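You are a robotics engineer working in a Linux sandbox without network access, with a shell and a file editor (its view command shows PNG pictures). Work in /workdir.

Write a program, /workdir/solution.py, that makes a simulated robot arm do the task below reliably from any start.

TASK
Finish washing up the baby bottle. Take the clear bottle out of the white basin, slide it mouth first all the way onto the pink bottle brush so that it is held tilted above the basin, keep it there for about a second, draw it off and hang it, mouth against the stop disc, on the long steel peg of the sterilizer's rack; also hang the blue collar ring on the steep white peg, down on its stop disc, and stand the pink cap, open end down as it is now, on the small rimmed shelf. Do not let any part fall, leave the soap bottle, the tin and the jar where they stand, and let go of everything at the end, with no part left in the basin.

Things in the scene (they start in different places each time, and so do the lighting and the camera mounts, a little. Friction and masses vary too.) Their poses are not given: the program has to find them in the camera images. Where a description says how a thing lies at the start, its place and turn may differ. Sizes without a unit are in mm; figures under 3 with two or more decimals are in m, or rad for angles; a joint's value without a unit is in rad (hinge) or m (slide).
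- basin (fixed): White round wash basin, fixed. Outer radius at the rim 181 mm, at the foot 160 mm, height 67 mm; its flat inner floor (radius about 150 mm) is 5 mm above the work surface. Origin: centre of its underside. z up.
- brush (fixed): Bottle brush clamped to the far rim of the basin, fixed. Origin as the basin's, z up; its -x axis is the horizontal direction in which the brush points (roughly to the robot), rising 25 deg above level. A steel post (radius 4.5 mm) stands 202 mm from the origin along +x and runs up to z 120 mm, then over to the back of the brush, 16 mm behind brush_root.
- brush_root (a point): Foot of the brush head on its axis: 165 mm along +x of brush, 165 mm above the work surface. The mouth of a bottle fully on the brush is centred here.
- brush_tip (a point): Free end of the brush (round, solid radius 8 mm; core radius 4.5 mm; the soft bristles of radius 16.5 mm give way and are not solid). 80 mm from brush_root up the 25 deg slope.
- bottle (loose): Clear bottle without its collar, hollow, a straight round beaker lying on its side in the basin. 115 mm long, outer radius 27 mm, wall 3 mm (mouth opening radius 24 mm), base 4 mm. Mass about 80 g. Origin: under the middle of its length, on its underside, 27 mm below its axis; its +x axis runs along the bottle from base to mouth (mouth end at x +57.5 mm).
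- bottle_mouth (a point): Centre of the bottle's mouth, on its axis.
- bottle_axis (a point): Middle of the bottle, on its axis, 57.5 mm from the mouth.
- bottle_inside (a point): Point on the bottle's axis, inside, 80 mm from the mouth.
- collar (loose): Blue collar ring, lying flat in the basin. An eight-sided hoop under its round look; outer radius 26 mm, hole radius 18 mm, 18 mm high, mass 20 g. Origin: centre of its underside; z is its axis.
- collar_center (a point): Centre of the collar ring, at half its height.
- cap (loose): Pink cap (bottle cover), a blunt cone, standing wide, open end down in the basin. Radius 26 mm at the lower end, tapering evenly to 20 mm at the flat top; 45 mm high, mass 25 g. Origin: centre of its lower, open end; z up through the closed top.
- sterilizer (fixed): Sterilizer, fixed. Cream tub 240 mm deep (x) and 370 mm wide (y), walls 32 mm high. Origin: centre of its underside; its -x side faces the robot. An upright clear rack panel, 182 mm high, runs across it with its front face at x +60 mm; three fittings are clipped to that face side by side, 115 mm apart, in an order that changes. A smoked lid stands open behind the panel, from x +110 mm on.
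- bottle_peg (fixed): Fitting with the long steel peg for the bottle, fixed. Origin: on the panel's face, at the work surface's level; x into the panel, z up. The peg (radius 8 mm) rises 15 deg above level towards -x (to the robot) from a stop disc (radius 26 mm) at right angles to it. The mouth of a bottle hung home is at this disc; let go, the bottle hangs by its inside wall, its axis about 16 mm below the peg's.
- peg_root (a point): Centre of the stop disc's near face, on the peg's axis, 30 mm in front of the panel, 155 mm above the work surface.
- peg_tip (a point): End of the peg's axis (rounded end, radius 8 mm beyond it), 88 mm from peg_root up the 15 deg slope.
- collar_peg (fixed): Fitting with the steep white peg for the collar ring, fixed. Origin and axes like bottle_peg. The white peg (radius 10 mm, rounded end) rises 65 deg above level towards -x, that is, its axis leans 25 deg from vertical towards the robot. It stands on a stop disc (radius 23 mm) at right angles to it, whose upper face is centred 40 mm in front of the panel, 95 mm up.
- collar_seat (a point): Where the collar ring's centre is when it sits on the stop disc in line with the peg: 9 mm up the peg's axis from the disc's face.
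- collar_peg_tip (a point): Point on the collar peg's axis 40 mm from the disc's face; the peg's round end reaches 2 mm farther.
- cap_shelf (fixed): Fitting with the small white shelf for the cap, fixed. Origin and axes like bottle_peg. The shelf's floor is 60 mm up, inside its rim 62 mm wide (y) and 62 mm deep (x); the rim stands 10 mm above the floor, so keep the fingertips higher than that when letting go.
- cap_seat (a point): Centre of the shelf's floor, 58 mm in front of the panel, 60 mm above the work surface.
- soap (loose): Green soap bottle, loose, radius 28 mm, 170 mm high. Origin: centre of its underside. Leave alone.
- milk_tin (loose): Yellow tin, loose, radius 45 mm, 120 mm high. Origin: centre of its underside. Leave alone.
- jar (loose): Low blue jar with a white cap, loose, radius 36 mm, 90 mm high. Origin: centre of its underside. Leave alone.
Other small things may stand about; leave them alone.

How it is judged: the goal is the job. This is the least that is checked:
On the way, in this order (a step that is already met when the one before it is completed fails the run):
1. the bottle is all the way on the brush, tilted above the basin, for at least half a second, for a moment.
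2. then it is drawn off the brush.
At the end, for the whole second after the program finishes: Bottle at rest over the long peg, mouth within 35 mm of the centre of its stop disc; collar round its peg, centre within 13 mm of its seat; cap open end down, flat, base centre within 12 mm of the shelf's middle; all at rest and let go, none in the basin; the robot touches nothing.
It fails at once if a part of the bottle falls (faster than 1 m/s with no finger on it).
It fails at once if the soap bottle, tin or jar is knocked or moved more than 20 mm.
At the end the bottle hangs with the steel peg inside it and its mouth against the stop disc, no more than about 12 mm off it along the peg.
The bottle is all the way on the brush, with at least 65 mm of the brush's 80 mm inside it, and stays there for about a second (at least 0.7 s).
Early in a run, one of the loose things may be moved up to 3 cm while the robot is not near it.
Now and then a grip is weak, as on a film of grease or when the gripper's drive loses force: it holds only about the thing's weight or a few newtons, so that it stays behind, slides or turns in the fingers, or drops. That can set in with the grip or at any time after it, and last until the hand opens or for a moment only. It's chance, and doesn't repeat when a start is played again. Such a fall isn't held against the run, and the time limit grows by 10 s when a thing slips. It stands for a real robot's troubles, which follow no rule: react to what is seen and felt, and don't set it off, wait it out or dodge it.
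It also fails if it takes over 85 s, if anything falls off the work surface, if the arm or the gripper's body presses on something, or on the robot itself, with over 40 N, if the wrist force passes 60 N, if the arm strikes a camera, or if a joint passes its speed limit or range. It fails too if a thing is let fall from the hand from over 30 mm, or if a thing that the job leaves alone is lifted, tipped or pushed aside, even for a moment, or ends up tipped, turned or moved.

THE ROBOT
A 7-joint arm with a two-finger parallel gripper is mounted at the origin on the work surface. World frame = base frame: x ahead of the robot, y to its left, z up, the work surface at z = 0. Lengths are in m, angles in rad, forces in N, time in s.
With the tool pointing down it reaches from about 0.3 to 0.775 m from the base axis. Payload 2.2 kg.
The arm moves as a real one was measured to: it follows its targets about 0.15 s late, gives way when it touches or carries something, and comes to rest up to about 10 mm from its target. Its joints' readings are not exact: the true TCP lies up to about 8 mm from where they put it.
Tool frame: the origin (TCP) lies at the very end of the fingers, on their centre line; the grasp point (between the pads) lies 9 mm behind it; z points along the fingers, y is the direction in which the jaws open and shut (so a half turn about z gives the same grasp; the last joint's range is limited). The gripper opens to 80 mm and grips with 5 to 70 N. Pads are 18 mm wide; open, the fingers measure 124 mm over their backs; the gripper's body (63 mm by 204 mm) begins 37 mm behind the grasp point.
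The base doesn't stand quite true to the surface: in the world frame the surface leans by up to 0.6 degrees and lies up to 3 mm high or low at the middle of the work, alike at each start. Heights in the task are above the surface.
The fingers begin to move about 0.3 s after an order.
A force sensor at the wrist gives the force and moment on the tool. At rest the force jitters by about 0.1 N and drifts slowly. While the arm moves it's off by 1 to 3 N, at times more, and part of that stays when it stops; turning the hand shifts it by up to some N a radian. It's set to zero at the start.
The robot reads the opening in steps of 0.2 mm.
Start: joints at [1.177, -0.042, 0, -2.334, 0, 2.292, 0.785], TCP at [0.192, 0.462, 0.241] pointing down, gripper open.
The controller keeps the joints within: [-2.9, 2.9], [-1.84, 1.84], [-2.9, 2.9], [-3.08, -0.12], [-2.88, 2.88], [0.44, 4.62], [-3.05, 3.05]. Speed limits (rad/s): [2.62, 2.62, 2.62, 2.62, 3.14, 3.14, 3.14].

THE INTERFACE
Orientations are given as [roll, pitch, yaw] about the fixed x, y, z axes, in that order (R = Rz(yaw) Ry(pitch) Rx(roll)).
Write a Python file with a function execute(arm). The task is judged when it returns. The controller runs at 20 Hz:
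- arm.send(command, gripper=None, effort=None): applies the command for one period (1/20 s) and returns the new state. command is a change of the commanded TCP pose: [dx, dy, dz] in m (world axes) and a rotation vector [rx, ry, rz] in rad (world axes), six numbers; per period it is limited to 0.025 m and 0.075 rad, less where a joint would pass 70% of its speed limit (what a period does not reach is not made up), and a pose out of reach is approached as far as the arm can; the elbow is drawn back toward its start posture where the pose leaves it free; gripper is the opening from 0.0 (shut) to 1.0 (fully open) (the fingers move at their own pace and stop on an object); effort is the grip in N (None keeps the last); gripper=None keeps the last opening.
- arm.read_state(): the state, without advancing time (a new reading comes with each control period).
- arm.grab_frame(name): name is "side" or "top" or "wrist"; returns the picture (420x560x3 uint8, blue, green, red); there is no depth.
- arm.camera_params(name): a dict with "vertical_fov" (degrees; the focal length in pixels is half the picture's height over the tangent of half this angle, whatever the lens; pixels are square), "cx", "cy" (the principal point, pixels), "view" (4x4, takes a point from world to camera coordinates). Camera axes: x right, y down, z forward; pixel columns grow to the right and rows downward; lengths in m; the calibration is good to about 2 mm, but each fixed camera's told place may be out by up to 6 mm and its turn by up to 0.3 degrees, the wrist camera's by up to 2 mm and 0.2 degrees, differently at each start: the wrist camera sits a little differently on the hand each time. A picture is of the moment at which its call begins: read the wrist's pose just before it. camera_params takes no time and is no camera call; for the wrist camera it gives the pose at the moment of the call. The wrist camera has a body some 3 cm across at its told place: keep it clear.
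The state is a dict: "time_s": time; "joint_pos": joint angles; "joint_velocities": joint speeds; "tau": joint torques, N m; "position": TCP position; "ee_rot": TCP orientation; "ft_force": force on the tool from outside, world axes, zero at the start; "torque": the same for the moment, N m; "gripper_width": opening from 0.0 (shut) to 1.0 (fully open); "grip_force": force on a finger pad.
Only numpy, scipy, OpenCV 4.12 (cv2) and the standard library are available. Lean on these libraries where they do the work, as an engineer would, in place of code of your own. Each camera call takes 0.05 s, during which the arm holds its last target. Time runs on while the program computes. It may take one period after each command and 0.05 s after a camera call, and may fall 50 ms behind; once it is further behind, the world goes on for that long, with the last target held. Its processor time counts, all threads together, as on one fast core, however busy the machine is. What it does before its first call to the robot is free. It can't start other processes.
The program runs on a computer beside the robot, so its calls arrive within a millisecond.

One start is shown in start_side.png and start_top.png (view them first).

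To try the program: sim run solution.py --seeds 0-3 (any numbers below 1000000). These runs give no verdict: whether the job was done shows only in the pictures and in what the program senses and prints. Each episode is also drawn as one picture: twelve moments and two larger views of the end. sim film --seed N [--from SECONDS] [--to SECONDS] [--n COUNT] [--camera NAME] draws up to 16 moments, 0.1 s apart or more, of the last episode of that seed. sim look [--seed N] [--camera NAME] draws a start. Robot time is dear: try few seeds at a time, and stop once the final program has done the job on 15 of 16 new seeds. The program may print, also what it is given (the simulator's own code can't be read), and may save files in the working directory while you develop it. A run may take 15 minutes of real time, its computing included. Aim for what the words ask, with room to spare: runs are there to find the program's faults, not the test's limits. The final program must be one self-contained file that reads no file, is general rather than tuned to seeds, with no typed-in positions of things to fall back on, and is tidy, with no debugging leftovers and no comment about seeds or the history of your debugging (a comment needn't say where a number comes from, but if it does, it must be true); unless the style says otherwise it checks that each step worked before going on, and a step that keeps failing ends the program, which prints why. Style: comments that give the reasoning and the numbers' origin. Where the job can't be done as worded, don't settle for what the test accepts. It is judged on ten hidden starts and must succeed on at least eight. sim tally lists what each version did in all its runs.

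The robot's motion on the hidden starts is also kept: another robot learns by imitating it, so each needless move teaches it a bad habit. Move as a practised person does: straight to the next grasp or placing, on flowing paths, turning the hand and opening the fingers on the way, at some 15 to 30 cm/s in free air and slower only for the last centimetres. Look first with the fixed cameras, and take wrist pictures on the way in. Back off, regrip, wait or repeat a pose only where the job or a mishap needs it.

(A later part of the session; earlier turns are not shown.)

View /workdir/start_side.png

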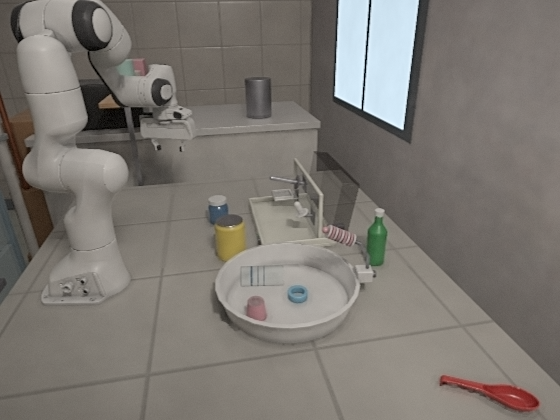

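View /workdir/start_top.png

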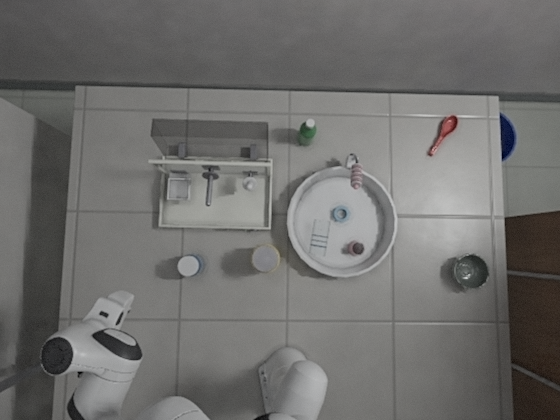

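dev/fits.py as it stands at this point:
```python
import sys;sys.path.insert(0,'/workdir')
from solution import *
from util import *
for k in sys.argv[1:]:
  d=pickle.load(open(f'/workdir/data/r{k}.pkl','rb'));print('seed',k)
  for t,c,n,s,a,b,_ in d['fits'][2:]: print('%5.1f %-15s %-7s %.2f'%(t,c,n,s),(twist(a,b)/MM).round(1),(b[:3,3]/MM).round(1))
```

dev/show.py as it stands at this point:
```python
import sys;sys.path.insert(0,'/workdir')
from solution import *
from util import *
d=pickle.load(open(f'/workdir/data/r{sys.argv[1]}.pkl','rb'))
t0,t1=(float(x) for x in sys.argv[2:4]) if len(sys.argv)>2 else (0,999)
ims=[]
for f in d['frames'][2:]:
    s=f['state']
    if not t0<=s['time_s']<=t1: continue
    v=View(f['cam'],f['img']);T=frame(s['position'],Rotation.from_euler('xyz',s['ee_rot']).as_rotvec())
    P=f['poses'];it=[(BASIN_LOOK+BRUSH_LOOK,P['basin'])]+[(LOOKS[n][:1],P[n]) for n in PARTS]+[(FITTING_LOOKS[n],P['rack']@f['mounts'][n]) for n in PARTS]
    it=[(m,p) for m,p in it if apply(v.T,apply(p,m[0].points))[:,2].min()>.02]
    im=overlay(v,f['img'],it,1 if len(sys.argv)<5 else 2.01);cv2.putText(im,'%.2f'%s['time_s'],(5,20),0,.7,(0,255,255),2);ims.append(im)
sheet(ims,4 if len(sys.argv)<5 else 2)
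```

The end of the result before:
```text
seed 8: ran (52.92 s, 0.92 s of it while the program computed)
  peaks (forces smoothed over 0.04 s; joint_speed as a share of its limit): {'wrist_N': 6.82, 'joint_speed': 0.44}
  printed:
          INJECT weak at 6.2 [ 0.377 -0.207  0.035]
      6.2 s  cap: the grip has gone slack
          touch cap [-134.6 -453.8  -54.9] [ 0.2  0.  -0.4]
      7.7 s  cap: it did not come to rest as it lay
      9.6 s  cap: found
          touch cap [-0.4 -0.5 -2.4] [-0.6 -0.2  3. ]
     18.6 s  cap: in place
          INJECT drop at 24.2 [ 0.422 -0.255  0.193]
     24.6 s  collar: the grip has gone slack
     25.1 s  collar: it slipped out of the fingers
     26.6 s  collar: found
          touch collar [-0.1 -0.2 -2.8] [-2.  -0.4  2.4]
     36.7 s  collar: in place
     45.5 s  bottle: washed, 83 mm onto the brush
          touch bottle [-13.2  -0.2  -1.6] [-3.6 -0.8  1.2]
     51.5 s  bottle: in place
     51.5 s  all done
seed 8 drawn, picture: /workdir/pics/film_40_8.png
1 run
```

```bash
cd /workdir/dev; python3 fits.py 8 | grep -v "refine_station" | awk '$1>5.5 && $1<9 || $1>24 && $1<29'; python3 show.py 8 7 30
```

View /workdir/pics/t.png

```text
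  7.8 refine_part     cap     0.93 [-1.4 -0.1  1.3  0.  -0.  -0. ] [ 376.6 -209.2    6.4]
 25.0 measure_hold    collar  0.04 [ 0.7  0.3 -0.1  0.  -0.   0. ] [ 467.7 -154.6  230.6]
 25.0 measure_hold    collar  0.11 [ -0.6   0.2  -0.9 -14.4  26.3  -1.9] [ 483.1 -146.   220.6]
 25.0 measure_hold    collar  0.08 [-0.2  1.8 -1.1  0.5 -0.5  0.1] [ 469.1 -152.9  216.2]
 25.0 measure_hold    collar  0.10 [-0.4  0.9 -0.9 -0.3  0.8 -0. ] [ 474.4 -150.9  214.1]
 25.0 measure_hold    collar  0.08 [-1.6 -0.1 -0.1 -7.2 13.2 -1. ] [ 467.5 -154.7  218.7]
 26.7 identify        collar  1.00 [ 1.2 -1.6  0.9 -0.   0.   0. ] [ 503.2 -152.3    8.3]
 26.7 identify        collar  1.00 [  1.1  -2.6   0.8 -72.6   8.2   0. ] [ 503.1 -153.3    8.2]
 26.7 identify        collar  0.20 [-1.6 -1.4  0.2  0.  -0.  35.9] [ 503.3 -150.3   33.6]
 26.7 identify        collar  0.24 [  1.5  -3.5   0.5  33.5 -42.4  19.5] [ 506.4 -152.5   33.9]
 26.7 identify        collar  0.20 [-1.2 -1.8  0.2  0.  -0.  35.9] [ 489.9 -162.4   33.6]
 26.7 identify        collar  0.24 [  1.8  -3.8  -0.5  33.5 -42.4  19.5] [ 492.9 -164.3   33. ]
 26.7 identify        collar  0.20 [-2.   1.4 -0.1 -0.   0.  77.9] [ 504.5 -150.2   33.4]
 26.7 identify        collar  0.26 [   1.9    2.9    2.1   49.  -155.7  -27.7] [ 508.3 -148.7   35.5]
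 26.7 identify        collar  0.20 [-1.4  0.1 -0.1 -0.   0.  77.9] [ 488.1 -157.7   33.4]
 26.7 identify        collar  0.26 [   2.     3.4   -0.9   49.  -155.7  -27.7] [ 491.5 -154.4   32.6]
 26.7 identify        collar  0.18 [ -1.2   2.   -0.2   0.    0.  -28.5] [ 492.3 -145.7   33.2]
 26.8 identify        collar  0.25 [   3.1   -2.7   -1.4  -76.1 -172.4   45.9] [ 496.6 -150.3   32.1]
 26.8 identify        collar  0.18 [ -1.4   1.5  -0.2   0.    0.  -28.5] [ 509.  -152.3   33.2]
 26.8 identify        collar  0.25 [   3.1   -1.8    2.   -76.1 -172.4   45.9] [ 513.5 -155.6   35.4]
 26.8 identify        collar  0.21 [-4.5 -1.5  0.1  0.  -0.  21.8] [ 502.  -152.5   33.5]
 26.8 identify        collar  0.16 [ -1.7   3.1   2.  122.4 -75.8  -3.8] [ 504.8 -147.9   35.4]
 28.4 refine_part     collar  0.97 [-1.2  0.2  0.2  0.   0.  -0. ] [ 502.  -155.2    8.5]
 28.4 refine_part     bottle  0.74 [-0.8 -0.5 -0.8 -0.  -0.  -6.9] [ 535.  -276.3   37.6]
 28.9 refine_part     collar  0.92 [-1.   0.7  0.2 -0.   0.   0. ] [ 500.9 -154.5    8.7]
```

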